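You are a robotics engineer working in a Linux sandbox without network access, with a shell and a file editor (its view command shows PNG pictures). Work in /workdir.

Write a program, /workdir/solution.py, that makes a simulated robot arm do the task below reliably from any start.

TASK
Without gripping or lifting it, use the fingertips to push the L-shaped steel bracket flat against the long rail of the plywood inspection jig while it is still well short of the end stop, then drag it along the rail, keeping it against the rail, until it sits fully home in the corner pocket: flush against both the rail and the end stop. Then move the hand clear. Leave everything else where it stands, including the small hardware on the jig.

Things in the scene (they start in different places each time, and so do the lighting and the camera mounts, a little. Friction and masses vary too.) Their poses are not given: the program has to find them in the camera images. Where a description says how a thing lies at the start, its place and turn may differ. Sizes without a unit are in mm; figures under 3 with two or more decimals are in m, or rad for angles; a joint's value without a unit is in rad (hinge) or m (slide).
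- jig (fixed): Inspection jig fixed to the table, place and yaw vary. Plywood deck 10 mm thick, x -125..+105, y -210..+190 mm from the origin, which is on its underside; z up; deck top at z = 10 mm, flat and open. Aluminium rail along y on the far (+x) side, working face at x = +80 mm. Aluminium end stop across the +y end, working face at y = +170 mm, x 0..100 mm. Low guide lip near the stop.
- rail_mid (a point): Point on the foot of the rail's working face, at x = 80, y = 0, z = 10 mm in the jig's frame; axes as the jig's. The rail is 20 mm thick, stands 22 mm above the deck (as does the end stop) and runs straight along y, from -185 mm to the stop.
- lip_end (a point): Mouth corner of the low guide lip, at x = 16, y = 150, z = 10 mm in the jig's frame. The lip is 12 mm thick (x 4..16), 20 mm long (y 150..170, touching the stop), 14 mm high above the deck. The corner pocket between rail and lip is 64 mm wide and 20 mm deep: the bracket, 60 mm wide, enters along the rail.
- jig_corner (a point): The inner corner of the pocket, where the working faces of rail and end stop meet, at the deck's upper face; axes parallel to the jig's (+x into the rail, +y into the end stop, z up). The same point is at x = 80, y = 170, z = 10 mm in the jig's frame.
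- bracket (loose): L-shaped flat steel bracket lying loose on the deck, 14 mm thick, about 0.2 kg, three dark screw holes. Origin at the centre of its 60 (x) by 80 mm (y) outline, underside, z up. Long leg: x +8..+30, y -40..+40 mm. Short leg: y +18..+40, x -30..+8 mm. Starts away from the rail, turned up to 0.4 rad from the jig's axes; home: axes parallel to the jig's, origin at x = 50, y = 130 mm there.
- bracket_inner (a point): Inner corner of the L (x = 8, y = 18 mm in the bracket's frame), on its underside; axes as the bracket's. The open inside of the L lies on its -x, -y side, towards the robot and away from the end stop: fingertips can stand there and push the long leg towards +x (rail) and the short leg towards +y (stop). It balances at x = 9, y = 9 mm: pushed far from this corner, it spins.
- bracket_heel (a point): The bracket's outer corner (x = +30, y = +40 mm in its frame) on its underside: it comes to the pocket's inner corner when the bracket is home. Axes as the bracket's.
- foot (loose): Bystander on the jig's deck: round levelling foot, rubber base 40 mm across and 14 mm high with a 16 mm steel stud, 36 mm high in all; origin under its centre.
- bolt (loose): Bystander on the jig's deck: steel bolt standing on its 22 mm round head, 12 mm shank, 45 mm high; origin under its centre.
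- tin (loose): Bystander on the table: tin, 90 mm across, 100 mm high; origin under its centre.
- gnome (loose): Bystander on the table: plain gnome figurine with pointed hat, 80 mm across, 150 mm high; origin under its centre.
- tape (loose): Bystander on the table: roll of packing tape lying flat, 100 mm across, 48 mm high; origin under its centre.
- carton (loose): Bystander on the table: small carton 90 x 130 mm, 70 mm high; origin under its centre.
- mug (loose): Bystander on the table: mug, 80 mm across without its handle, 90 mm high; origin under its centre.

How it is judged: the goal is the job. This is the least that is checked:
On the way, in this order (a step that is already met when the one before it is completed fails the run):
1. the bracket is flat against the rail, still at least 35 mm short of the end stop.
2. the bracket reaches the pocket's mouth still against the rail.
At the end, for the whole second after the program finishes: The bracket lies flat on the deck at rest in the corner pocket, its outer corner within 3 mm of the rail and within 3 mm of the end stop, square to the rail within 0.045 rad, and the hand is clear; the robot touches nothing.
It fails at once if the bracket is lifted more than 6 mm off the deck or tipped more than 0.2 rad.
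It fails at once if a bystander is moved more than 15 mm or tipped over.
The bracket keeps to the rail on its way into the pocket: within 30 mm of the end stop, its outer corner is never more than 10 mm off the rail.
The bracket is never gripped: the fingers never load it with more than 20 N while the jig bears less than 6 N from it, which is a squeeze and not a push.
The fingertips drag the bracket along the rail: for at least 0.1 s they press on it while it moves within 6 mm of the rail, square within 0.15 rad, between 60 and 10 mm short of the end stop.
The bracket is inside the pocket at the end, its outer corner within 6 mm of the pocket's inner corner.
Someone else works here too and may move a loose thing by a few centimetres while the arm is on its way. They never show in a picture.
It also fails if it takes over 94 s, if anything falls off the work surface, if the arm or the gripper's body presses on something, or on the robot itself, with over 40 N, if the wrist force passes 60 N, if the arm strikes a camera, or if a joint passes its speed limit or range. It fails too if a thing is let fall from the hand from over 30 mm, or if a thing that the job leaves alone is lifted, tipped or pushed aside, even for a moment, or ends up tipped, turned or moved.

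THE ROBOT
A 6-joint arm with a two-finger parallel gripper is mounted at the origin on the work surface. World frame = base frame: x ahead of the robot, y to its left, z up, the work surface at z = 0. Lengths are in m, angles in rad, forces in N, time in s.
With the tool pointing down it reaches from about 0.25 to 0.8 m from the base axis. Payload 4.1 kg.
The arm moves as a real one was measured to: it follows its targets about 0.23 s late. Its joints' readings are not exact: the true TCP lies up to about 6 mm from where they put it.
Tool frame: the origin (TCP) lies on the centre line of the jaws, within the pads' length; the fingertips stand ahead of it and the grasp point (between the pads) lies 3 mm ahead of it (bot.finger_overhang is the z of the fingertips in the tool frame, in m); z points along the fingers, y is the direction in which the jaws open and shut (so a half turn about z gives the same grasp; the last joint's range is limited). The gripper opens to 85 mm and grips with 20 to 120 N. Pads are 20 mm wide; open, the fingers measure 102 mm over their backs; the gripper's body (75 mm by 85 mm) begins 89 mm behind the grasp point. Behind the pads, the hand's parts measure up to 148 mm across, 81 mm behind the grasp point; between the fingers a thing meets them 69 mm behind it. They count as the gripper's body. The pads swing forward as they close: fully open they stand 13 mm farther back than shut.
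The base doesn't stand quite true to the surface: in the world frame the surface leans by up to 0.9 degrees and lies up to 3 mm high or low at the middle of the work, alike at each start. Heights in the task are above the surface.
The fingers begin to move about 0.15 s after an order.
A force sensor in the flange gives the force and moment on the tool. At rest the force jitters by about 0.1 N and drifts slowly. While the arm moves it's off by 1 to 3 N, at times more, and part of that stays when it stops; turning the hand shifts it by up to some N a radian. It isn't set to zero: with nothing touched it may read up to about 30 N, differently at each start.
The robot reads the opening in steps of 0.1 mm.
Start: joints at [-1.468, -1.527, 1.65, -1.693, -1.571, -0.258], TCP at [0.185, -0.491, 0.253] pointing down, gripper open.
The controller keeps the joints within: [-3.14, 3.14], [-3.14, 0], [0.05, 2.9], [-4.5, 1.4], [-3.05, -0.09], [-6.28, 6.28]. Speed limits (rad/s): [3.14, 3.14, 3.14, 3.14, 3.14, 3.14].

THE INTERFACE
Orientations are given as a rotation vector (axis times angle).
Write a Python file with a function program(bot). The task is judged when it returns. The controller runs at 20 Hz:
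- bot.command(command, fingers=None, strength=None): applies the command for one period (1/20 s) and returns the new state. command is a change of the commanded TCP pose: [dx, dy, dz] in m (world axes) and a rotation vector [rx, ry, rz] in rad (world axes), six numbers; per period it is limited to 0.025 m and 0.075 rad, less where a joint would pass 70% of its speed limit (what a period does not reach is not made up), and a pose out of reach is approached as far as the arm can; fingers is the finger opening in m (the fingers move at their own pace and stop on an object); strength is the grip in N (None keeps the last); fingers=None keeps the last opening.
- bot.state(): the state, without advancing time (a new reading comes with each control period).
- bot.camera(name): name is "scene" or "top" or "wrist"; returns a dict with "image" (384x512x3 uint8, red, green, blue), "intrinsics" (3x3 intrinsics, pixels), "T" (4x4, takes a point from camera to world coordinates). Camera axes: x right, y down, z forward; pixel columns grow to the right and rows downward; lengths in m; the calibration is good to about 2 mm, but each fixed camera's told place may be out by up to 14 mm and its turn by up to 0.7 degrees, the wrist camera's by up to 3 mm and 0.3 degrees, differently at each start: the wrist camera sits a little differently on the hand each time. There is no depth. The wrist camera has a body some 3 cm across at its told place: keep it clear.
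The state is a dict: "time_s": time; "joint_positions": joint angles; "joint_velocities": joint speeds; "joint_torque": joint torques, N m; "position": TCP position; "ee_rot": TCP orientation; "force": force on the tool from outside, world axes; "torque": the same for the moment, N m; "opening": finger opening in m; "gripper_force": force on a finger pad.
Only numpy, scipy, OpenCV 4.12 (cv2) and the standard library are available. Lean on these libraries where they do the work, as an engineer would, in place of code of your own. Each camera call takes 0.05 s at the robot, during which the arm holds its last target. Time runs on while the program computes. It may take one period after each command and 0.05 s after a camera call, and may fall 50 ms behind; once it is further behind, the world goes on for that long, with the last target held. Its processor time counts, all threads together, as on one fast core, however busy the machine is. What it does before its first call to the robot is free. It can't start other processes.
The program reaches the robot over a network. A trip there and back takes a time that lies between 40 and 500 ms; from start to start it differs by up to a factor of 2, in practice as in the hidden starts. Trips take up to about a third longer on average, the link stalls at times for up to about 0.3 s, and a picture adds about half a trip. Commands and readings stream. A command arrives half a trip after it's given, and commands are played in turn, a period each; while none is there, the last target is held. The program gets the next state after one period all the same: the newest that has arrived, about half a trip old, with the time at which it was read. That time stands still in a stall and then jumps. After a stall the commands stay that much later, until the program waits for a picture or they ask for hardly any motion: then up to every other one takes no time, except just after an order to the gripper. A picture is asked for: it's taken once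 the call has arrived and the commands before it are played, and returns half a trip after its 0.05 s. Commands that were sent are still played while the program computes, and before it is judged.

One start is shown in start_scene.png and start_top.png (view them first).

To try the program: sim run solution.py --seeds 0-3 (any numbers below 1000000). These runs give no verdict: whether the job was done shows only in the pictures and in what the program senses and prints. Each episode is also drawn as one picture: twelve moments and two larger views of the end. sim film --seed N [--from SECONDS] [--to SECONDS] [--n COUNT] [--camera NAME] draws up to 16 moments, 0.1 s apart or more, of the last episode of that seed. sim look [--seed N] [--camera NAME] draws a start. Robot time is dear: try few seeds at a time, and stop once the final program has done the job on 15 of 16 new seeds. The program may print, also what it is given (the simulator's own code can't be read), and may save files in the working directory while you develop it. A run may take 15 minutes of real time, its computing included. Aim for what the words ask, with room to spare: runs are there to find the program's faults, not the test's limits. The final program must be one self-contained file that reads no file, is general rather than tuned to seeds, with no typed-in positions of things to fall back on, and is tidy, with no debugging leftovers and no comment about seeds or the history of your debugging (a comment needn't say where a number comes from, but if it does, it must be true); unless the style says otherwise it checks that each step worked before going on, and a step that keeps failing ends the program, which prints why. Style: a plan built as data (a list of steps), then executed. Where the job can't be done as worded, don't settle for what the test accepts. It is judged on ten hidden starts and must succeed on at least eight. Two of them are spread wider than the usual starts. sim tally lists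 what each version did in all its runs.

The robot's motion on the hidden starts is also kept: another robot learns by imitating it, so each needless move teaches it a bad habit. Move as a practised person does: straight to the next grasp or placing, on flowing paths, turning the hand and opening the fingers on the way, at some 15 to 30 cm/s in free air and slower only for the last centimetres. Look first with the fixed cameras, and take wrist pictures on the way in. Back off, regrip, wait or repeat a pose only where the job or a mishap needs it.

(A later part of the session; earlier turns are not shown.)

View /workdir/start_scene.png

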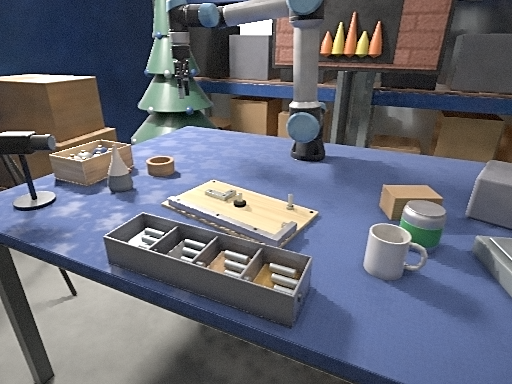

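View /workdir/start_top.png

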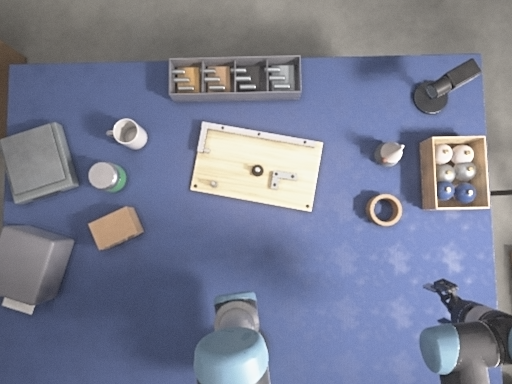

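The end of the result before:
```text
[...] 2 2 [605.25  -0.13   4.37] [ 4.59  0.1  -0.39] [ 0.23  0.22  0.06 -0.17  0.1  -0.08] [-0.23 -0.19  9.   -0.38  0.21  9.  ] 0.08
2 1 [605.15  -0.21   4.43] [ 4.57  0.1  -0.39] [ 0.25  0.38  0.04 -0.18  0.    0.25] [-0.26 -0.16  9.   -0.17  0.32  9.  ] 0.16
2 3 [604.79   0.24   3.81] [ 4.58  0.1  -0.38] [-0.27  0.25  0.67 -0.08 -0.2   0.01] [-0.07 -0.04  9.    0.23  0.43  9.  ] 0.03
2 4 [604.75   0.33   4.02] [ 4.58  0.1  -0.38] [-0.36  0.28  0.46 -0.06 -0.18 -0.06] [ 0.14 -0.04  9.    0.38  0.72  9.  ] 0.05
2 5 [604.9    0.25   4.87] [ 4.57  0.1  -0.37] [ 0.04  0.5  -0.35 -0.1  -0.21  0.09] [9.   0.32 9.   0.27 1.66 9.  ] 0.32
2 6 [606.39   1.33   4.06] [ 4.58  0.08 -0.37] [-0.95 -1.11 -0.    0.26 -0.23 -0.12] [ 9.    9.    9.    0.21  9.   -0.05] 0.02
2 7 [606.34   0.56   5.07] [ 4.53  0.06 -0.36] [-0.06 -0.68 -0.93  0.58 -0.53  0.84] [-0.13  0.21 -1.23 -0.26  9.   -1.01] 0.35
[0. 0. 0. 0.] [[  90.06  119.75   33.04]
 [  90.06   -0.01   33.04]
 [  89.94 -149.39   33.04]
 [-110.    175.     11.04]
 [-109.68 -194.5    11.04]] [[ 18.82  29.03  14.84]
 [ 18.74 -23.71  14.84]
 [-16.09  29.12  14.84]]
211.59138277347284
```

```bash
cd /workdir; cat > toy.py <<'E'
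import mujoco, numpy as np, itertools
from multiprocessing import Pool
def model(md,mf,mr):
    return mujoco.MjModel.from_xml_string(f'''<mujoco><option timestep="0.002" cone="elliptic" impratio="5" integrator="implicitfast"/><default><geom solref="0.005 1"/></default><worldbody>
<geom type="plane" size="1 1 .1" friction="{md}" priority="1"/>
<geom type="box" pos=".09 0 .011" size=".01 .185 .011" friction="{mr}" priority="1"/>
<body name="b"><freejoint/><geom type="box" pos=".019 0 .007" size=".011 .04 .007" density="5500"/><geom type="box" pos="-.011 .029 .007" size=".019 .011 .007" density="5500"/></body>
<body><joint name="x" type="slide" axis="1 0 0"/><joint name="y" type="slide" axis="0 1 0"/><joint name="r" axis="0 0 1" armature=".01"/><geom type="box" pos="0 0 .025" size=".011 .0075 .02" mass="2" friction="{mf}" priority="2"/></body>
</worldbody><actuator><position joint="x" kp="8000" kv="300"/><position joint="y" kp="8000" kv="300"/><position joint="r" kp="50" kv="1.5"/></actuator></mujoco>''')
def rot(a): return np.array([[np.cos(a),-np.sin(a)],[np.sin(a),np.cos(a)]])
NEST=np.array([-.003,.0105])
def run(a):
    x0,th,dy,md,mf,mr,frac=a
    m=model(md,mf,mr);d=mujoco.MjData(m);d.qpos[:7]=x0,0,0,np.cos(th/2),0,0,np.sin(th/2)
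    p0=[x0,0]+rot(th)@NEST;s=p0+rot(th)@[-.005,-.005];d.qpos[7:]=*s,th;p1=np.array([.0478,p0[1]+dy]);F=0
    path=[np.r_[s+(p0-s)*u,th] for u in np.linspace(0,1,150)]+[np.r_[p0+(p1-p0)*u,th*max(0,1-u/frac)] for u in np.linspace(0,1,900)]+[np.r_[p1,0]]*150
    for c in path:
        d.ctrl[:]=c;mujoco.mj_step(m,d);F=max(F,np.hypot(*d.actuator_force[:2]))
    y=2*np.arctan2(d.qpos[6],d.qpos[3])
    return y,(d.qpos[1]+NEST[1]-d.qpos[8])*1e3,F
if __name__=='__main__':
  with Pool(4) as P:
    for frac in (.6,1.):
      for x0,th in itertools.product((-.06,-.01,.025),(-.6,-.25,0,.25,.6)):
        dx=.047-(x0+(rot(th)@NEST)[0]);s=f'{frac} x0={x0:6.3f} th={th:5.2f} '
        for sl in (-.3,0,.3,.7):
            r=np.array(P.map(run,[(x0,th,sl*dx,md,mf,mr,frac) for md,mf,mr in [(.3,.3,.3),(.3,1,.3),(.6,1,.7),(.5,.5,.5)]]))
            s+=f'| {sl:4.1f}: yaw {abs(r[:,0]).max():.2f} slip {r[:,1].min():4.0f}..{r[:,1].max():3.0f} F {r[:,2].max():3.0f} '
        print(s)
E
time python3 toy.py
```

```text
0.6 x0=-0.060 th=-0.60 | -0.3: yaw 0.00 slip    4..  7 F   9 |  0.0: yaw 0.00 slip    0..  0 F  12 |  0.3: yaw 0.00 slip   -0.. -0 F  13 |  0.7: yaw 1.57 slip   -0..  8 F 115 
0.6 x0=-0.060 th=-0.25 | -0.3: yaw 0.00 slip    6.. 10 F   7 |  0.0: yaw 0.00 slip    0..  0 F  10 |  0.3: yaw 0.00 slip   -0.. -0 F  13 |  0.7: yaw 0.00 slip   -0.. -0 F  14 
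0.6 x0=-0.060 th= 0.00 | -0.3: yaw 0.00 slip    8.. 28 F   8 |  0.0: yaw 0.00 slip    0..  0 F   7 |  0.3: yaw 0.00 slip   -0.. -0 F  20 |  0.7: yaw 0.00 slip   -0.. -0 F  13 
0.6 x0=-0.060 th= 0.25 | -0.3: yaw 0.91 slip   14.. 39 F  28 |  0.0: yaw 0.00 slip    4..  7 F   7 |  0.3: yaw 0.00 slip   -0..  0 F  13 |  0.7: yaw 0.00 slip   -0.. -0 F  11 
0.6 x0=-0.060 th= 0.60 | -0.3: yaw 1.01 slip   38.. 50 F   6 |  0.0: yaw 1.19 slip   15.. 26 F  22 |  0.3: yaw 0.00 slip   -0..  2 F   7 |  0.7: yaw 0.00 slip   -0.. -0 F  15 
0.6 x0=-0.010 th=-0.60 | -0.3: yaw 0.00 slip    2..  3 F   8 |  0.0: yaw 0.00 slip    0..  0 F   8 |  0.3: yaw 0.00 slip   -0.. -0 F  16 |  0.7: yaw 0.81 slip   -0..  4 F 131 
0.6 x0=-0.010 th=-0.25 | -0.3: yaw 0.00 slip    3..  5 F   7 |  0.0: yaw 0.00 slip    0..  0 F  12 |  0.3: yaw 0.00 slip   -0..  0 F  15 |  0.7: yaw 0.00 slip   -0.. -0 F  15 
0.6 x0=-0.010 th= 0.00 | -0.3: yaw 0.00 slip    6.. 10 F   7 |  0.0: yaw 0.00 slip    0..  0 F   7 |  0.3: yaw 0.00 slip   -0.. -0 F  14 |  0.7: yaw 0.00 slip   -0.. -0 F  13 
0.6 x0=-0.010 th= 0.25 | -0.3: yaw 0.00 slip   10.. 28 F   8 |  0.0: yaw 0.00 slip    3..  5 F   7 |  0.3: yaw 0.00 slip   -0.. -0 F   9 |  0.7: yaw 0.00 slip   -0.. -0 F  20 
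0.6 x0=-0.010 th= 0.60 | -0.3: yaw 0.97 slip   26.. 34 F  62 |  0.0: yaw 0.04 slip   14.. 51 F  15 |  0.3: yaw 0.00 slip    3.. 10 F   7 |  0.7: yaw 0.00 slip   -0.. -0 F  14 
0.6 x0= 0.025 th=-0.60 | -0.3: yaw 0.00 slip   -0..  0 F  25 |  0.0: yaw 0.00 slip   -0..  0 F  42 |  0.3: yaw 0.00 slip   -0.. -0 F  48 |  0.7: yaw 0.00 slip   -0.. -0 F  50 
0.6 x0= 0.025 th=-0.25 | -0.3: yaw 0.00 slip    1..  2 F   6 |  0.0: yaw 0.00 slip    0..  0 F   6 |  0.3: yaw 0.00 slip   -0.. -0 F   7 |  0.7: yaw 0.00 slip   -0.. -0 F  10 
0.6 x0= 0.025 th= 0.00 | -0.3: yaw 0.00 slip    3..  4 F   6 |  0.0: yaw 0.00 slip    0..  0 F   6 |  0.3: yaw 0.00 slip   -0.. -0 F   9 |  0.7: yaw 0.00 slip   -0.. -0 F  10 
0.6 x0= 0.025 th= 0.25 | -0.3: yaw 0.00 slip    7.. 11 F   7 |  0.0: yaw 0.00 slip    3..  5 F   6 |  0.3: yaw 0.00 slip   -0.. -0 F   7 |  0.7: yaw 0.00 slip   -0.. -0 F  11 
0.6 x0= 0.025 th= 0.60 | -0.3: yaw 0.00 slip   16.. 34 F  15 |  0.0: yaw 0.00 slip   11.. 23 F   9 |  0.3: yaw 0.00 slip    8.. 14 F   7 |  0.7: yaw 0.00 slip    2..  4 F   7 
1.0 x0=-0.060 th=-0.60 | -0.3: yaw 0.00 slip    1..  2 F  10 |  0.0: yaw 0.00 slip   -0..  0 F  12 |  0.3: yaw 0.00 slip   -0.. -0 F  17 |  0.7: yaw 0.00 slip   -0..  0 F  11 
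1.0 x0=-0.060 th=-0.25 | -0.3: yaw 0.00 slip    3..  7 F   7 |  0.0: yaw 0.00 slip    0..  0 F  10 |  0.3: yaw 0.00 slip   -0.. -0 F  11 |  0.7: yaw 0.00 slip   -0.. -0 F  12 
1.0 x0=-0.060 th= 0.00 | -0.3: yaw 0.00 slip    8.. 28 F   8 |  0.0: yaw 0.00 slip    0..  0 F   7 |  0.3: yaw 0.00 slip   -0.. -0 F  20 |  0.7: yaw 0.00 slip   -0.. -0 F  13 
1.0 x0=-0.060 th= 0.25 | -0.3: yaw 0.91 slip   14.. 40 F  58 |  0.0: yaw 0.00 slip    5..  9 F   7 |  0.3: yaw 0.00 slip   -0..  0 F  12 |  0.7: yaw 0.00 slip   -0.. -0 F  15 
1.0 x0=-0.060 th= 0.60 | -0.3: yaw 1.01 slip   39.. 50 F   6 |  0.0: yaw 1.18 slip   18.. 27 F  10 |  0.3: yaw 0.00 slip    3.. 11 F   7 |  0.7: yaw 0.00 slip   -0.. -0 F  12 
1.0 x0=-0.010 th=-0.60 | -0.3: yaw 0.00 slip    0..  0 F   8 |  0.0: yaw 0.00 slip   -0..  0 F   9 |  0.3: yaw 0.00 slip   -0..  0 F  11 |  0.7: yaw 0.00 slip   -0.. -0 F  29 
1.0 x0=-0.010 th=-0.25 | -0.3: yaw 0.00 slip    2..  3 F   7 |  0.0: yaw 0.00 slip   -0..  0 F  10 |  0.3: yaw 0.00 slip   -0.. -0 F  12 |  0.7: yaw 0.00 slip   -0.. -0 F  12 
1.0 x0=-0.010 th= 0.00 | -0.3: yaw 0.00 slip    6.. 10 F   7 |  0.0: yaw 0.00 slip    0..  0 F   7 |  0.3: yaw 0.00 slip   -0.. -0 F  14 |  0.7: yaw 0.00 slip   -0.. -0 F  13 
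1.0 x0=-0.010 th= 0.25 | -0.3: yaw 0.00 slip   11.. 30 F   8 |  0.0: yaw 0.00 slip    4..  6 F   7 |  0.3: yaw 0.00 slip   -0.. -0 F  10 |  0.7: yaw 0.00 slip   -0.. -0 F  12 
1.0 x0=-0.010 th= 0.60 | -0.3: yaw 0.96 slip   26.. 38 F  40 |  0.0: yaw 0.00 slip   14.. 49 F  16 |  0.3: yaw 0.00 slip    4..  9 F   7 |  0.7: yaw 0.00 slip   -0.. -0 F  12 
1.0 x0= 0.025 th=-0.60 | -0.3: yaw 0.00 slip   -0..  0 F  22 |  0.0: yaw 0.00 slip   -0..  0 F  21 |  0.3: yaw 0.00 slip   -0.. -0 F  23 |  0.7: yaw 0.00 slip   -0.. -0 F  30 
1.0 x0= 0.025 th=-0.25 | -0.3: yaw 0.00 slip    0..  0 F   7 |  0.0: yaw 0.00 slip   -0..  0 F   7 |  0.3: yaw 0.00 slip   -0.. -0 F   9 |  0.7: yaw 0.00 slip   -0.. -0 F   9 
1.0 x0= 0.025 th= 0.00 | -0.3: yaw 0.00 slip    3..  4 F   6 |  0.0: yaw 0.00 slip    0..  0 F   6 |  0.3: yaw 0.00 slip   -0.. -0 F   9 |  0.7: yaw 0.00 slip   -0.. -0 F  10 
1.0 x0= 0.025 th= 0.25 | -0.3: yaw 0.00 slip    7.. 12 F   6 |  0.0: yaw 0.00 slip    3..  5 F   6 |  0.3: yaw 0.00 slip    0..  0 F   6 |  0.7: yaw 0.00 slip   -0.. -0 F  10 
1.0 x0= 0.025 th= 0.60 | -0.3: yaw 0.00 slip   15.. 34 F  12 |  0.0: yaw 0.00 slip   11.. 22 F   9 |  0.3: yaw 0.00 slip    7.. 14 F   7 |  0.7: yaw 0.00 slip    1..  4 F   6 

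real	0m5.406s
user	0m18.805s
sys	0m0.186s
```

```bash
cd /workdir; (for s in $(seq 36 199); do f=$(sim look --seed $s --camera top | awk '{print $2}'); mv $f tops/$s.png; done) 
cat > part1.py <<'E'
"""Push the L-shaped bracket to the jig's rail, then drag it along the rail into the corner pocket.

The shut fingertips stand in the inner corner of the L. The cameras find the jig and the bracket
by their known shapes; the force sensor governs the contacts with the rail and the end stop.
Lengths are in m, and places are in the jig's frame, unless said otherwise.
"""
from collections import deque, namedtuple

import cv2
import numpy as np
from scipy.interpolate import BPoly
from scipy.ndimage import gaussian_filter1d, map_coordinates
from scipy.optimize import least_squares
from scipy.spatial.transform import Rotation

MM = 1e-3
PERIOD = 0.05

# An edge of an outline runs from start to end with its material on the left. It is seen at the
# height 'facing' when its side faces the camera, else at 'top'. Metal sides mirror the wood, so
# only their top shows. 'sign' is that of the change in the colour's warmth on the way out.
Edge = namedtuple("Edge", "start end facing top sign")

# The jig.
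DECK_Z, RAIL_Z = 10 * MM, 32 * MM
RAIL_X, RAIL_END_Y, STOP_Y = 80 * MM, -185 * MM, 170 * MM
DECK = np.array([(-125, -210), (105, -210), (105, 190), (-125, 190)]) * MM
OPEN_DECK = np.array([(-121, -206), (76, -206), (76, 166), (20, 166), (20, 146), (-4, 146),
                      (-4, 186), (-121, 186)]) * MM
JIG_EDGES = [Edge(np.array(a) * MM, np.array(b) * MM, *rest) for a, b, *rest in [
    ((-125, 190), (-125, -210), 0, DECK_Z, -1),
    ((-125, -210), (105, -210), 0, DECK_Z, -1),
    ((-15, 190), (-125, 190), 0, DECK_Z, -1),
    ((80, 165), (80, -185), RAIL_Z, RAIL_Z, 1),
    ((80, -185), (100, -185), RAIL_Z, RAIL_Z, 1),
    ((20, 170), (76, 170), RAIL_Z, RAIL_Z, 1)]]
JIG_SCREWS = np.array([(90, 120, 33), (90, 0, 33), (90, -150, 33),
                       (-110, 175, 11), (-110, -195, 11)]) * MM

# The bracket, in its own frame.
THICKNESS = 14 * MM
OUTLINE = np.array([(8, -40), (30, -40), (30, 40), (-30, 40), (-30, 18), (8, 18)]) * MM
TAIL, HEEL, INNER = OUTLINE[1], OUTLINE[2], OUTLINE[5]
LEGS = np.array([[(8, -40), (30, 40)], [(-30, 18), (8, 40)]]) * MM
BRACKET_EDGES = [Edge(a, b, THICKNESS, THICKNESS, 1)
                 for a, b in zip(OUTLINE, np.roll(OUTLINE, -1, axis=0))]
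BRACKET_HOLES = np.array([(19, 29, 14.5), (19, -24, 14.5), (-16, 29, 14.5)]) * MM
DOT_RADIUS = 5 * MM

# The shut hand: half the size of the fingertips, where their middle stands in the bracket's frame
# when they touch both legs, and the part of a wrist picture that the hand hides (pixels).
TIP_HALF = np.array([11, 7.5]) * MM
NEST = INNER - TIP_HALF
HAND_IN_PICTURE = np.array([(0, 335), (140, 272), (192, 272), (192, 240), (216, 236), (219, 202),
                            (265, 202), (268, 236), (286, 240), (286, 272), (335, 272),
                            (512, 345), (512, 384), (0, 384)])


class StepFailed(Exception):
    """A step did not do its job; the text says why."""


# ---------------------------------------------------------------- geometry

def frame(x=0.0, y=0.0, z=0.0, yaw=0.0, roll=0.0, pitch=0.0):
    """A 4x4 pose; the angles form a rotation vector."""
    T = np.eye(4)
    T[:3, :3] = cv2.Rodrigues(np.array([roll, pitch, yaw], float))[0]
    T[:3, 3] = x, y, z
    return T


def transform(T, points):
    return np.asarray(points) @ T[:3, :3].T + T[:3, 3]


def turned(points, yaw):
    """Plane points turned about the origin."""
    z = (np.asarray(points) @ [1, 1j]) * np.exp(1j * np.asarray(yaw))
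    return np.stack([z.real, z.imag], axis=-1)


def on_bracket(bracket, points):
    """Where points of the bracket lie when it is at (x, y, yaw)."""
    return bracket[:2] + turned(points, bracket[2])


def bracket_frame(bracket):
    return frame(bracket[0], bracket[1], DECK_Z, bracket[2])


def clearance(boxes, poses, points):
    """Least distance from the points to boxes (low, high corner) carried through (x, y, yaw) poses."""
    local = turned(points[None] - poses[:, None, :2], -poses[:, 2:])
    return min(np.linalg.norm(local - np.clip(local, low, high), axis=-1).min(initial=np.inf)
               for low, high in boxes)


# ---------------------------------------------------------------- vision

class Grid:
    """A raster on a level plane of some frame; columns run along x and rows along y."""

    def __init__(self, low, high, z, cell):
        self.low, self.z, self.cell = np.array(low), z, cell
        self.size = tuple(int(n) for n in np.round((high - self.low) / cell) + 1)

    def filled(self, polygon):
        mask = np.zeros(self.size[::-1], np.uint8)
        corners = np.round((polygon - self.low) / self.cell * 16).astype(np.int32)
        return cv2.fillPoly(mask, [corners], 1, shift=4)

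    def match(self, evidence, polygon, yaws, rim):
        """The (x, y, yaw) that best puts evidence of +1 in the polygon and -1 around it, and its score."""
        half = int((np.linalg.norm(polygon, axis=1).max() + rim) / self.cell) + 1
        patch = Grid([-half * self.cell] * 2, [half * self.cell] * 2, 0, self.cell)
        padded = np.pad(evidence.astype(np.float32), half)
        kernel = np.ones((2 * round(rim / self.cell) + 1,) * 2, np.uint8)
        best_score, best = -np.inf, None
        for yaw in yaws:
            inside = patch.filled(turned(polygon, yaw)).astype(np.float32)
            template = 2 * inside - cv2.dilate(inside, kernel)
            scores = cv2.matchTemplate(padded, template / np.abs(template).sum(), cv2.TM_CCORR)
            _, score, _, place = cv2.minMaxLoc(scores)
            if score > best_score:
                best_score, best = score, np.r_[self.low + np.array(place) * self.cell, yaw]
        return best, best_score


class Picture:
    """A camera picture. Its 'warmth' tells wood (> 0) from metal (0) and table (< 0), even in shadow."""

    def __init__(self, shot, hidden=None):
        self.K, self.T = shot["intrinsics"], np.array(shot["T"])
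        red, green, blue = cv2.split(shot["image"].astype(np.float32))
        self.grey = (red + green + blue) / 3
        self.tint = red - blue
        self.warmth = self.tint / (red + blue + 10)
        self.visible = np.zeros_like(self.grey)
        self.visible[2:-2, 2:-2] = 1
        if hidden is not None:
            cv2.fillPoly(self.visible, [hidden], 0)

    def project(self, pose, points):
        rays = transform(np.linalg.solve(self.T, pose), points) @ self.K.T
        return rays[..., :2] / rays[..., 2:]

    def from_above(self, channel, pose, grid):
        """A channel resampled on a grid in the frame 'pose'."""
        to_plane = np.array([[grid.cell, 0, grid.low[0]], [0, grid.cell, grid.low[1]],
                             [0, 0, grid.z], [0, 0, 1]])
        homography = self.K @ np.linalg.solve(self.T, pose)[:3] @ to_plane
        return cv2.warpPerspective(channel, homography, grid.size,
                                   flags=cv2.INTER_LINEAR | cv2.WARP_INVERSE_MAP)

    def find_edges(self, pose, edges, reach):
        """Points on the edges, the pixels (within reach) where they are seen, and the normals there."""
        eye = np.linalg.solve(pose, self.T)[:2, 3]
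        samples = []
        for edge in edges:
            length = np.linalg.norm(edge.end - edge.start)
            along = (edge.end - edge.start) / length
            z = edge.facing if (eye - edge.start) @ [along[1], -along[0]] > 0 else edge.top
            samples += [[*(edge.start + along * d), z, *along, 0, edge.sign]
                        for d in np.linspace(4 * MM, length - 4 * MM, max(3, int(length / (7 * MM))))]
        points, along, sign = np.split(np.array(samples), [3, 6], axis=1)
        pixels = self.project(pose, points)
        normals = turned(self.project(pose, points + along * MM) - pixels, np.pi / 2)
        normals /= np.linalg.norm(normals, axis=1, keepdims=True)
        offsets = np.arange(-reach - 3, reach + 3.1, 0.5)
        lines = pixels[:, None] + offsets[:, None] * normals[:, None]
        warmth, tint, visible = (
            np.lib.stride_tricks.sliding_window_view(
                map_coordinates(channel, [lines[..., 1], lines[..., 0]], order=1), 13, axis=1)
            for channel in (self.warmth, self.tint, self.visible))
        steps = (warmth[..., 8] - warmth[..., 4]) * sign * (visible.min(axis=2) > 0.99)
        at = np.arange(len(points)), steps.argmax(axis=1)
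        rise = (tint[at] - tint[at][:, :1]) * sign
        found = (steps[at] > 0.03) & (rise[:, -1] > 5)
        outside = np.clip(rise / np.maximum(rise[:, -1:], 1), 0, 1).sum(axis=1)
        seen = pixels + (offsets[at[1] + 6] + (6.5 - outside) / 2)[:, None] * normals
        return points[found], seen[found], normals[found]

    def find_dots(self, pose, dots, reach):
        """Those of the dark round dots that are seen within reach, and their centres in pixels."""
        zoom, matches = 4, []
        for dot in dots:
            pixel, rim = self.project(pose, [dot, dot + [0, DOT_RADIUS, 0]])
            radius = np.linalg.norm(rim - pixel)
            half = int(radius + reach)
            u, v = np.round(pixel).astype(int) - half
            window = np.s_[v:v + 2 * half + 1, u:u + 2 * half + 1]
            if min(u, v) < 0 or self.visible[window].sum() < (2 * half + 1) ** 2:
                continue
            grey = cv2.resize(self.grey[window], None, fx=zoom, fy=zoom, interpolation=cv2.INTER_CUBIC)
            dark = (grey < np.percentile(grey, [8, 65]).mean()).astype(np.uint8)
            for contour in cv2.findContours(dark, cv2.RETR_EXTERNAL, cv2.CHAIN_APPROX_NONE)[0]:
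                m, size = cv2.moments(contour), cv2.minEnclosingCircle(contour)[1]
                if 0.75 < size / zoom / radius < 1.3 and m["m00"] > 0.78 * np.pi * size ** 2:
                    centre = np.array([m["m10"], m["m01"]]) / m["m00"]
                    matches.append([*dot, *((centre + 0.5) / zoom - 0.5 + [u, v])])
        return np.split(np.reshape(matches, (-1, 5)), [3], axis=1)

    def misfit(self, pose, edges, dots):
        """Weighted errors of a pose against edges and dots found in this picture."""
        points, seen, normals = edges
        across = ((self.project(pose, points) - seen) * normals).sum(axis=1)
        return np.r_[across, 5 * (self.project(pose, dots[0]) - dots[1]).ravel()]


def find_jig(picture, about, reach, yaws):
    """The jig's rough pose: the deck-shaped patch that is not table, near the frame 'about'."""
    grid = Grid(-np.array(reach), reach, DECK_Z, max(reach) / 110)
    warmth, visible = (picture.from_above(c, about, grid) for c in (picture.warmth, picture.visible))
    table = min(np.percentile(warmth[visible > 0.99], 15), -0.1)
    evidence = np.clip(1.4 - 4 * warmth / table, -1, 1) * visible
    (x, y, yaw), score = grid.match(evidence, DECK, yaws, rim=25 * MM)
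    if score < 0.25:
        raise StepFailed("the jig is not to be seen")
    return about @ frame(x, y, 0, yaw)


def not_wood(picture, jig, z):
    """A grid over the open deck: +1 where something lies on it, -1 where it is bare, 0 where unseen."""
    grid = Grid(DECK[0] - 20 * MM, DECK[2], z, 2 * MM)
    warmth, visible = (picture.from_above(c, jig, grid) for c in (picture.warmth, picture.visible))
    known = (visible > 0.99) & (grid.filled(OPEN_DECK) > 0)
    if not known.any():
        raise StepFailed("the deck is not to be seen")
    wood = max(np.median(warmth[known]), 0.02)
    return grid, np.clip(1.6 - 4 * warmth / wood, -1, 1) * known


def find_bracket(picture, jig, yaws):
    """The bracket's rough (x, y, yaw), wherever it lies on the deck."""
    grid, evidence = not_wood(picture, jig, DECK_Z + THICKNESS)
    bracket, score = grid.match(evidence, OUTLINE, yaws, rim=6 * MM)
    if score < 0.4:
        raise StepFailed("the bracket is not to be seen on the deck")
    return bracket


def refine(picture, jig, bracket, doubt):
    """Fit the poses of jig and bracket to their edges and dots.

    'doubt' is how far the jig's pose may be out, in the order of frame()'s arguments.
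    """
    doubt = np.r_[doubt, 10 * MM, 10 * MM, 0.2]

    def poses(change):
        moved = jig @ frame(*change[:6] * doubt[:6])
        return moved, moved @ bracket_frame(bracket + change[6:] * doubt[6:])

    def errors(change, features):
        return np.concatenate([change] + [picture.misfit(pose, *found)
                                          for pose, found in zip(poses(change), features)])

    change = np.zeros(9)
    models = (JIG_EDGES, JIG_SCREWS), (BRACKET_EDGES, BRACKET_HOLES)
    pixel = (picture.T[2, 3] - jig[2, 3]) / picture.K[0, 0]
    for reach in (max(3, round(8 * MM / pixel)), 3):
        features = [(picture.find_edges(pose, edges, reach), picture.find_dots(pose, dots, 4.5 * MM / pixel))
                    for pose, (edges, dots) in zip(poses(change), models)]
        change = least_squares(errors, change, args=(features,), loss="soft_l1", ftol=1e-3, max_nfev=12).x
    for name, pose, found in zip(("jig", "bracket"), poses(change), features):
        if np.sum(np.abs(picture.misfit(pose, *found)) < 1.5) < 12:
            raise StepFailed(f"the {name}'s outline does not fit the picture")
    return poses(change)[0], bracket + change[6:] * doubt[6:]


def find_hardware(picture, jig, bracket, before):
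    """Points of the deck covered by things other than the bracket; unseen ones are kept from before."""
    grid, evidence = not_wood(picture, jig, DECK_Z + THICKNESS)
    own = cv2.dilate(grid.filled(on_bracket(bracket, OUTLINE)), np.ones((5, 5), np.uint8))
    wider_than_a_screw = cv2.getStructuringElement(cv2.MORPH_ELLIPSE, (7, 7))
    covered = cv2.morphologyEx(((evidence > 0) & (own == 0)).astype(np.uint8), cv2.MORPH_OPEN,
                               wider_than_a_screw)
    columns, rows = np.round((before - grid.low) / grid.cell).astype(int).T
    covered[rows, columns] |= (evidence[rows, columns] == 0) & (own[rows, columns] == 0)
    return grid.low + np.argwhere(covered)[:, ::-1] * grid.cell


def find_mount_error(picture, camera_on_tool, overhang):
    """How far the wrist camera sits to the side of its told place, from where it sees the fingertips.

    Returns the shift in the camera's frame and a score of at most 1.
    """
    zoom, reach = 3, 14
    face = np.array([(TIP_HALF[0], side * TIP_HALF[1], overhang - back)
                     for side, back in ((-1, 0), (1, 0), (1, 25 * MM), (-1, 25 * MM))])
    corners = picture.project(picture.T @ np.linalg.inv(camera_on_tool), face)
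    low = np.floor(corners.min(axis=0) - 5).astype(int)
    high = np.floor(corners.max(axis=0) + [5, -1]).astype(int)
    template = np.full((high - low)[::-1] * zoom, -1, np.float32)
    cv2.fillPoly(template, [np.round((corners - low + 0.5) * zoom - 0.5).astype(np.int32)], 1)
    window = picture.warmth[low[1] - reach:high[1] + reach, low[0] - reach:high[0] + reach]
    metal = np.clip(2 - 20 * np.abs(cv2.resize(window, None, fx=zoom, fy=zoom)), -1, 1)
    _, score, _, place = cv2.minMaxLoc(cv2.matchTemplate(metal, template / template.size, cv2.TM_CCORR))
    depth = transform(np.linalg.inv(camera_on_tool), face[0])[2]
    return (reach - np.array(place) / zoom) * depth / picture.K[0, 0], score


E
cat > t_top.py <<'E'
import sys,time,pickle,glob,importlib
S=importlib.import_module(sys.argv[1]);globals().update(vars(S))
cv2.setNumThreads(1);np.set_printoptions(precision=2,suppress=True,linewidth=170)
om=Grid.match;sc=[]
def m(*a,**k):
    r=om(*a,**k);sc.append(r[1]);return r
Grid.match=m
c=pickle.load(open(glob.glob('data/p0*')[0],'rb'))['top'];o=[];R=[]
for i in range(200):
    c['image']=cv2.imread(f'tops/{i}.png')[...,::-1].copy();t=time.process_time()
    p=Picture(c);sc.clear()
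    try:
        J=find_jig(p,frame(.55),(.35,.5),np.arange(-.7,.71,.04));b=find_bracket(p,J,np.arange(-1,1.01,.1));J,b=refine(p,J,b,[.01,.01,.02,.03,.03,.03]);h=find_hardware(p,J,b,np.zeros((0,2)))
    except StepFailed as e: print(i,e,sc);continue
    R.append((i,b,h,sc[0],sc[1],time.process_time()-t))
    g=Grid(DECK[0]-.01,DECK[2]+.01,.024,.0025);im=p.from_above(c['image'],J,g)[...,::-1].copy()
    cv2.polylines(im,[np.round((on_bracket(b,OUTLINE)-g.low)/g.cell).astype(np.int32)],True,(0,0,255))
    q=np.round((h-g.low)/g.cell).astype(int);im[q[:,1],q[:,0],1]=255;im=im[::-1].copy();cv2.putText(im,str(i),(25,165),0,.4,(0,0,0));o.append(im)
pickle.dump(R,open('data/tops.pkl','wb'))
A=np.array([[*r[1]*1e3,on_bracket(r[1],HEEL)[1]*1e3,*r[3:]] for r in R]);print(np.percentile(A,[0,2,10,50,90,98,100],axis=0))
o+=[o[0]*0]*(200-len(o));cv2.imwrite('m.png',np.vstack([np.hstack(o[i:i+20]) for i in range(0,200,20)]))
E
python3 t_top.py part1
cat > t_w.py <<'E'
from part1 import *
import pickle,glob,time
cv2.setNumThreads(1);np.set_printoptions(precision=2,suppress=True,linewidth=170)
for f in sorted(glob.glob('data/p1*')):
    d=pickle.load(open(f,'rb'));c,s,_=d['pics'][0];H=np.eye(4);H[:3,:3]=Rotation.from_rotvec(s['ee_rot']).as_matrix();H[:3,3]=s['position'];X=np.linalg.inv(H)@c['T']
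    p=Picture(d['top']);J=find_jig(p,frame(.55),(.35,.5),np.arange(-.7,.71,.04));b=find_bracket(p,J,np.arange(-1,1.01,.1));J,b=refine(p,J,b,[.01,.01,.0005,.03,.0005,.0005]);print(J[:3,3]*1e3,b*1e3)
    for i in (1,3,4,7):
        t=time.process_time();p=Picture(d['pics'][i][0],HAND_IN_PICTURE);e=find_mount_error(p,X,.022)
        if i==1: J=find_jig(p,J,(.19,.27),[-.02,0,.02])
        b=find_bracket(p,J,b[2]+np.arange(-.6,.61,.1));J,b=refine(p,J,b,[.006,.006,.006,.02,.005,.005] if i==1 else [.002,.002,.002,.005,.002,.002])
        print(i,J[:3,3]*1e3,np.degrees(Rotation.from_matrix(J[:3,:3]).as_euler('zyx')),b*1e3,e[0]*1e3,round(e[1],2),time.process_time()-t)
E
python3 t_w.py
```

View /workdir/m.png

```text
0 the bracket is not to be seen on the deck [0.9472023248672485, 0.2043401300907135]
1 the bracket is not to be seen on the deck [0.9519938230514526, 0.2593778967857361]
2 the bracket is not to be seen on the deck [0.9636781811714172, 0.3202955722808838]
3 the bracket is not to be seen on the deck [0.9530304074287415, 0.25145310163497925]
4 the bracket is not to be seen on the deck [0.9513274431228638, 0.23486565053462982]
7 the bracket is not to be seen on the deck [0.9586259126663208, 0.13154175877571106]
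9 the bracket is not to be seen on the deck [0.9509338736534119, 0.1710839569568634]
11 the bracket is not to be seen on the deck [0.9490159749984741, 0.18675722181797028]
12 the bracket is not to be seen on the deck [0.9716367721557617, 0.34681203961372375]
15 the bracket is not to be seen on the deck [0.9483039379119873, 0.3098689615726471]
16 the bracket is not to be seen on the deck [0.9682888984680176, 0.3621322512626648]
17 the bracket is not to be seen on the deck [0.9449761509895325, 0.21211278438568115]
19 the bracket is not to be seen on the deck [0.9573478698730469, 0.1593189388513565]
21 the bracket is not to be seen on the deck [0.888089656829834, 0.13621988892555237]
23 the bracket is not to be seen on the deck [0.9534485936164856, 0.3780096471309662]
24 the bracket is not to be seen on the deck [0.9574467539787292, 0.3281410336494446]
26 the bracket is not to be seen on the deck [0.9159152507781982, 0.33888232707977295]
28 the bracket is not to be seen on the deck [0.9550644159317017, 0.3545171022415161]
29 the bracket is not to be seen on the deck [0.9602358937263489, 0.21287801861763]
31 the bracket is not to be seen on the deck [0.9510345458984375, 0.17491094768047333]
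32 the bracket is not to be seen on the deck [0.9472568035125732, 0.3637230396270752]
33 the bracket is not to be seen on the deck [0.9491300582885742, 0.12878790497779846]
34 the bracket is not to be seen on the deck [0.9199254512786865, 0.1514907032251358]
35 the bracket is not to be seen on the deck [0.8610152006149292, 0.13618676364421844]
37 the bracket is not to be seen on the deck [0.96457839012146, 0.3392590284347534]
38 the bracket is not to be seen on the deck [0.9581007361412048, 0.23551473021507263]
40 the bracket is not to be seen on the deck [0.9648705720901489, 0.23895418643951416]
41 the bracket is not to be seen on the deck [0.8694257736206055, 0.13554824888706207]
44 the bracket is not to be seen on the deck [0.9644612073898315, 0.21726621687412262]
45 the bracket is not to be seen on the deck [0.9582098126411438, 0.30750370025634766]
46 the bracket is not to be seen on the deck [0.9515727758407593, 0.2515951991081238]
47 the bracket is not to be seen on the deck [0.9471380710601807, 0.19364017248153687]
48 the bracket is not to be seen on the deck [0.968725860118866, 0.205082967877388]
49 the bracket is not to be seen on the deck [0.9610048532485962, 0.3380261957645416]
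51 the bracket is not to be seen on the deck [0.9610205888748169, 0.3738703429698944]
54 the bracket is not to be seen on the deck [0.9368312358856201, 0.2915041446685791]
55 the bracket is not to be seen on the deck [0.9479035139083862, 0.2700120806694031]
56 the bracket is not to be seen on the deck [0.9440821409225464, 0.29241591691970825]
57 the bracket is not to be seen on the deck [0.9522239565849304, 0.2443298101425171]
58 the bracket is not to be seen on the deck [0.9117439389228821, 0.17500393092632294]
59 the bracket is not to be seen on the deck [0.9280612468719482, 0.15056170523166656]
60 the bracket is not to be seen on the deck [0.9452630281448364, 0.1448529064655304]
61 the bracket is not to be seen on the deck [0.9478318095207214, 0.2783980071544647]
62 the bracket is not to be seen on the deck [0.9659122228622437, 0.23828496038913727]
63 the bracket is not to be seen on the deck [0.8914894461631775, 0.19404149055480957]
64 the bracket is not to be seen on the deck [0.935261607170105, 0.15158997476100922]
67 the bracket is not to be seen on the deck [0.9519466161727905, 0.3892351984977722]
68 the bracket is not to be seen on the deck [0.9310541152954102, 0.329922080039978]
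69 the bracket is not to be seen on the deck [0.9535776376724243, 0.24809038639068604]
70 the bracket is not to be seen on the deck [0.9157506227493286, 0.1361689567565918]
71 the bracket is not to be seen on the deck [0.7895826697349548, 0.1362977921962738]
72 the bracket is not to be seen on the deck [0.9064443111419678, 0.14614981412887573]
73 the bracket is not to be seen on the deck [0.9503461122512817, 0.3899552822113037]
74 the bracket is not to be seen on the deck [0.961561918258667, 0.30423837900161743]
75 the bracket is not to be seen on the deck [0.9299718737602234, 0.1726914644241333]
76 the bracket is not to be seen on the deck [0.96108078956604, 0.13618676364421844]
79 the bracket is not to be seen on the deck [0.8340867757797241, 0.13527776300907135]
80 the bracket is not to be seen on the deck [0.9470978379249573, 0.16109926998615265]
82 the bracket is not to be seen on the deck [0.9617894887924194, 0.36668312549591064]
83 the bracket is not to be seen on the deck [0.9008163213729858, 0.3059016168117523]
85 the bracket is not to be seen on the deck [0.9430121183395386, 0.19062966108322144]
86 the bracket is not to be seen on the deck [0.9030529260635376, 0.13606129586696625]
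87 the bracket is not to be seen on the deck [0.9704211354255676, 0.17160522937774658]
88 the bracket is not to be seen on the deck [0.9540228247642517, 0.14584718644618988]
89 the bracket is not to be seen on the deck [0.9512072801589966, 0.14473053812980652]
92 the bracket is not to be seen on the deck [0.9214401841163635, 0.1480417251586914]
93 the bracket is not to be seen on the deck [0.9466007947921753, 0.14437992870807648]
94 the bracket is not to be seen on the deck [0.9451062679290771, 0.33068451285362244]
95 the bracket is not to be seen on the deck [0.9227063655853271, 0.3806326389312744]
96 the bracket is not to be seen on the deck [0.9674000144004822, 0.17166131734848022]
97 the bracket is not to be seen on the deck [0.9359884262084961, 0.24434295296669006]
98 the bracket is not to be seen on the deck [0.9351499080657959, 0.15936806797981262]
99 the bracket is not to be seen on the deck [0.9463819265365601, 0.15774103999137878]
100 the bracket is not to be seen on the deck [0.9269295930862427, 0.13474425673484802]
101 the bracket is not to be seen on the deck [0.9518247842788696, 0.17299652099609375]
102 the bracket is not to be seen on the deck [0.944725513458252, 0.1353517770767212]
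103 the bracket is not to be seen on the deck [0.9583882689476013, 0.13618677854537964]
104 the bracket is not to be seen on the deck [0.9600296020507812, 0.31114503741264343]
105 the bracket is not to be seen on the deck [0.9600195288658142, 0.26303258538246155]
111 the bracket is not to be seen on the deck [0.9439675807952881, 0.1364472508430481]
112 the bracket is not to be seen on the deck [0.9609751105308533, 0.14635451138019562]
113 the bracket is not to be seen on the deck [0.9551068544387817, 0.13476762175559998]
115 the bracket is not to be seen on the deck [0.9195529818534851, 0.342259019613266]
116 the bracket is not to be seen on the deck [0.8797814846038818, 0.13806670904159546]
117 the bracket is not to be seen on the deck [0.9546936750411987, 0.37260594964027405]
118 the bracket is not to be seen on the deck [0.9513584971427917, 0.15891806781291962]
120 the bracket is not to be seen on the deck [0.9456911087036133, 0.3253028690814972]
121 the bracket is not to be seen on the deck [0.9397185444831848, 0.13252794742584229]
122 the bracket is not to be seen on the deck [0.9212138652801514, 0.3383832573890686]
123 the bracket is not to be seen on the deck [0.9557111859321594, 0.21755295991897583]
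124 the bracket is not to be seen on the deck [0.962012767791748, 0.3506920337677002]
125 the bracket is not to be seen on the deck [0.8633086681365967, 0.15554890036582947]
126 the bracket is not to be seen on the deck [0.9582524299621582, 0.16952314972877502]
128 the bracket is not to be seen on the deck [0.9640319347381592, 0.24548357725143433]
130 the bracket is not to be seen on the deck [0.9462403059005737, 0.31923720240592957]
131 the bracket is not to be seen on the deck [0.9623717069625854, 0.3559723496437073]
132 the bracket is not to be seen on the deck [0.9565244913101196, 0.341042697429657]
133 the bracket is not to be seen on the deck [0.9429349899291992, 0.1911313235759735]
134 the bracket is not to be seen on the deck [0.955400824546814, 0.29801300168037415]
136 the bracket is not to be seen on the deck [0.9048770666122437, 0.1437949687242508]
137 the bracket is not to be seen on the deck [0.9484970569610596, 0.18687090277671814]
139 the bracket is not to be seen on the deck [0.9676020741462708, 0.14197799563407898]
140 the bracket is not to be seen on the deck [0.9589543342590332, 0.24943220615386963]
141 the bracket is not to be seen on the deck [0.9546489715576172, 0.3750486969947815]
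142 the bracket is not to be seen on the deck [0.921289324760437, 0.1383063644170761]
144 the bracket is not to be seen on the deck [0.842415452003479, 0.13618674874305725]
146 the bracket is not to be seen on the deck [0.9333369731903076, 0.2511853575706482]
148 the bracket is not to be seen on the deck [0.9546783566474915, 0.21009290218353271]
149 the bracket is not to be seen on the deck [0.953061580657959, 0.35186246037483215]
151 the bracket is not to be seen on the deck [0.9337939023971558, 0.15676595270633698]
152 the bracket is not to be seen on the deck [0.9685308933258057, 0.27679312229156494]
153 the bracket is not to be seen on the deck [0.9421066641807556, 0.17035309970378876]
157 the bracket is not to be seen on the deck [0.9671813249588013, 0.20526421070098877]
158 the bracket is not to be seen on the deck [0.9201539754867554, 0.13458873331546783]
159 the bracket is not to be seen on the deck [0.9635016918182373, 0.19923415780067444]
160 the bracket is not to be seen on the deck [0.9395022392272949, 0.13513348996639252]
163 the bracket is not to be seen on the deck [0.9570761322975159, 0.26565101742744446]
166 the bracket is not to be seen on the deck [0.9672985672950745, 0.34650689363479614]
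167 the bracket is not to be seen on the deck [0.9684703946113586, 0.30458569526672363]
168 the bracket is not to be seen on the deck [0.9509739279747009, 0.21391437947750092]
169 the bracket is not to be seen on the deck [0.9230351448059082, 0.1463751345872879]
170 the bracket is not to be seen on the deck [0.9628458023071289, 0.15901413559913635]
171 the bracket is not to be seen on the deck [0.8826128244400024, 0.20112013816833496]
173 the bracket is not to be seen on the deck [0.8895596861839294, 0.135252445936203]
174 the bracket is not to be seen on the deck [0.9338371157646179, 0.23368597030639648]
175 the bracket is not to be seen on the deck [0.9578448534011841, 0.36799395084381104]
176 the bracket is not to be seen on the deck [0.966495156288147, 0.13611048460006714]
177 the bracket is not to be seen on the deck [0.9061044454574585, 0.1614515334367752]
178 the bracket is not to be seen on the deck [0.9331070184707642, 0.19545762240886688]
179 the bracket is not to be seen on the deck [0.9490903615951538, 0.19014477729797363]
181 the bracket is not to be seen on the deck [0.960932731628418, 0.35886818170547485]
182 the bracket is not to be seen on the deck [0.9658022522926331, 0.34568944573402405]
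183 the bracket is not to be seen on the deck [0.9602611064910889, 0.32994580268859863]
184 the bracket is not to be seen on the deck [0.9598357677459717, 0.13627420365810394]
185 the bracket is not to be seen on the deck [0.9079586267471313, 0.13618677854537964]
186 the bracket is not to be seen on the deck [0.9531854391098022, 0.23173822462558746]
188 the bracket is not to be seen on the deck [0.9594336748123169, 0.2580782175064087]
189 the bracket is not to be seen on the deck [0.9527180790901184, 0.36720749735832214]
190 the bracket is not to be seen on the deck [0.9512277841567993, 0.3366226553916931]
193 the bracket is not to be seen on the deck [0.9582222700119019, 0.27634525299072266]
194 the bracket is not to be seen on the deck [0.953467845916748, 0.28334808349609375]
197 the bracket is not to be seen on the deck [0.9486269950866699, 0.3041532039642334]
198 the bracket is not to be seen on the deck [0.9593157768249512, 0.28544074296951294]
199 the bracket is not to be seen on the deck [0.8137540817260742, 0.13618674874305725]
[[ -93.49 -153.73 -734.28 -131.08    0.91    0.4     0.07]
 [ -86.57 -152.05 -610.28 -122.55    0.92    0.4     0.07]
 [ -68.11 -143.19 -491.41 -105.94    0.94    0.41    0.07]
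 [ -23.49  -93.84 -135.07  -56.42    0.95    0.47    0.07]
 [  10.93   13.65  477.23   47.43    0.97    0.57    0.08]
 [  19.12   27.47  698.57   71.44    0.97    0.65    0.08]
 [  24.54   75.24  886.24  123.77    0.97    0.67    0.08]]
[451.14  57.33   2.38] [ -18.58 -143.72 -124.31]
1 [458.9   57.37   8.85] [-3.5   0.42 -0.07] [ -21.7  -144.56 -126.35] [-1.48 -2.21] 0.74 0.046604356000000124
3 [459.    57.7    8.52] [-3.48  0.42 -0.06] [ -21.87 -144.5  -125.26] [-1.66 -1.85] 0.78 0.027529141000000035
4 [459.1   57.69   8.43] [-3.49  0.43 -0.06] [ -21.98 -144.43 -126.03] [-1.29 -2.03] 0.82 0.02817748200000003
7 [460.95  58.98   9.32] [-3.59  0.52  0.05] [ -21.39 -145.12 -123.36] [-1.48 -2.58] 0.69 0.034526105999999945
[512.68 -67.04   0.17] [  14.67 -140.35 -166.32]
1 [518.47 -74.36   3.37] [-6.26  0.14 -0.97] [  13.88 -141.25 -167.95] [-0.92  0.37] 0.58 0.044631575000000145
3 [518.32 -73.72   2.04] [-6.18  0.15 -1.03] [  13.67 -141.31 -167.59] [-1.48  0.37] 0.39 0.033495966000000044
4 [518.3  -73.71   1.52] [-6.15  0.15 -1.08] [  13.51 -141.18 -168.87] [-1.48  0.37] 0.36 0.030208283000000113
7 [519.8  -72.57   5.25] [-6.35  0.49 -0.29] [  13.92 -141.44 -169.14] [ 0.74 -7.75] 0.32 0.03453585700000006
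[596.98  -0.94   7.9 ] [ -3.93 -92.91 597.72]
1 [604.73  -0.04   4.16] [ 4.69  0.04 -0.6 ] [ -5.73 -93.77 591.83] [-1.11 -2.4 ] 0.46 0.039943371000000116
3 [604.77   0.69   3.59] [ 4.57  0.1  -0.61] [ -5.98 -94.08 596.6 ] [-1.48 -2.4 ] 0.38 0.03397896700000014
4 [604.85   0.84   3.69] [ 4.52  0.16 -0.63] [ -6.06 -94.17 598.93] [-1.66 -1.66] 0.44 0.032546025000000034
7 [606.29   0.61   4.86] [ 4.48  0.26 -0.21] [ -6.03 -93.66 596.25] [-1.11 -2.4 ] 0.55 0.031183294000000084
```

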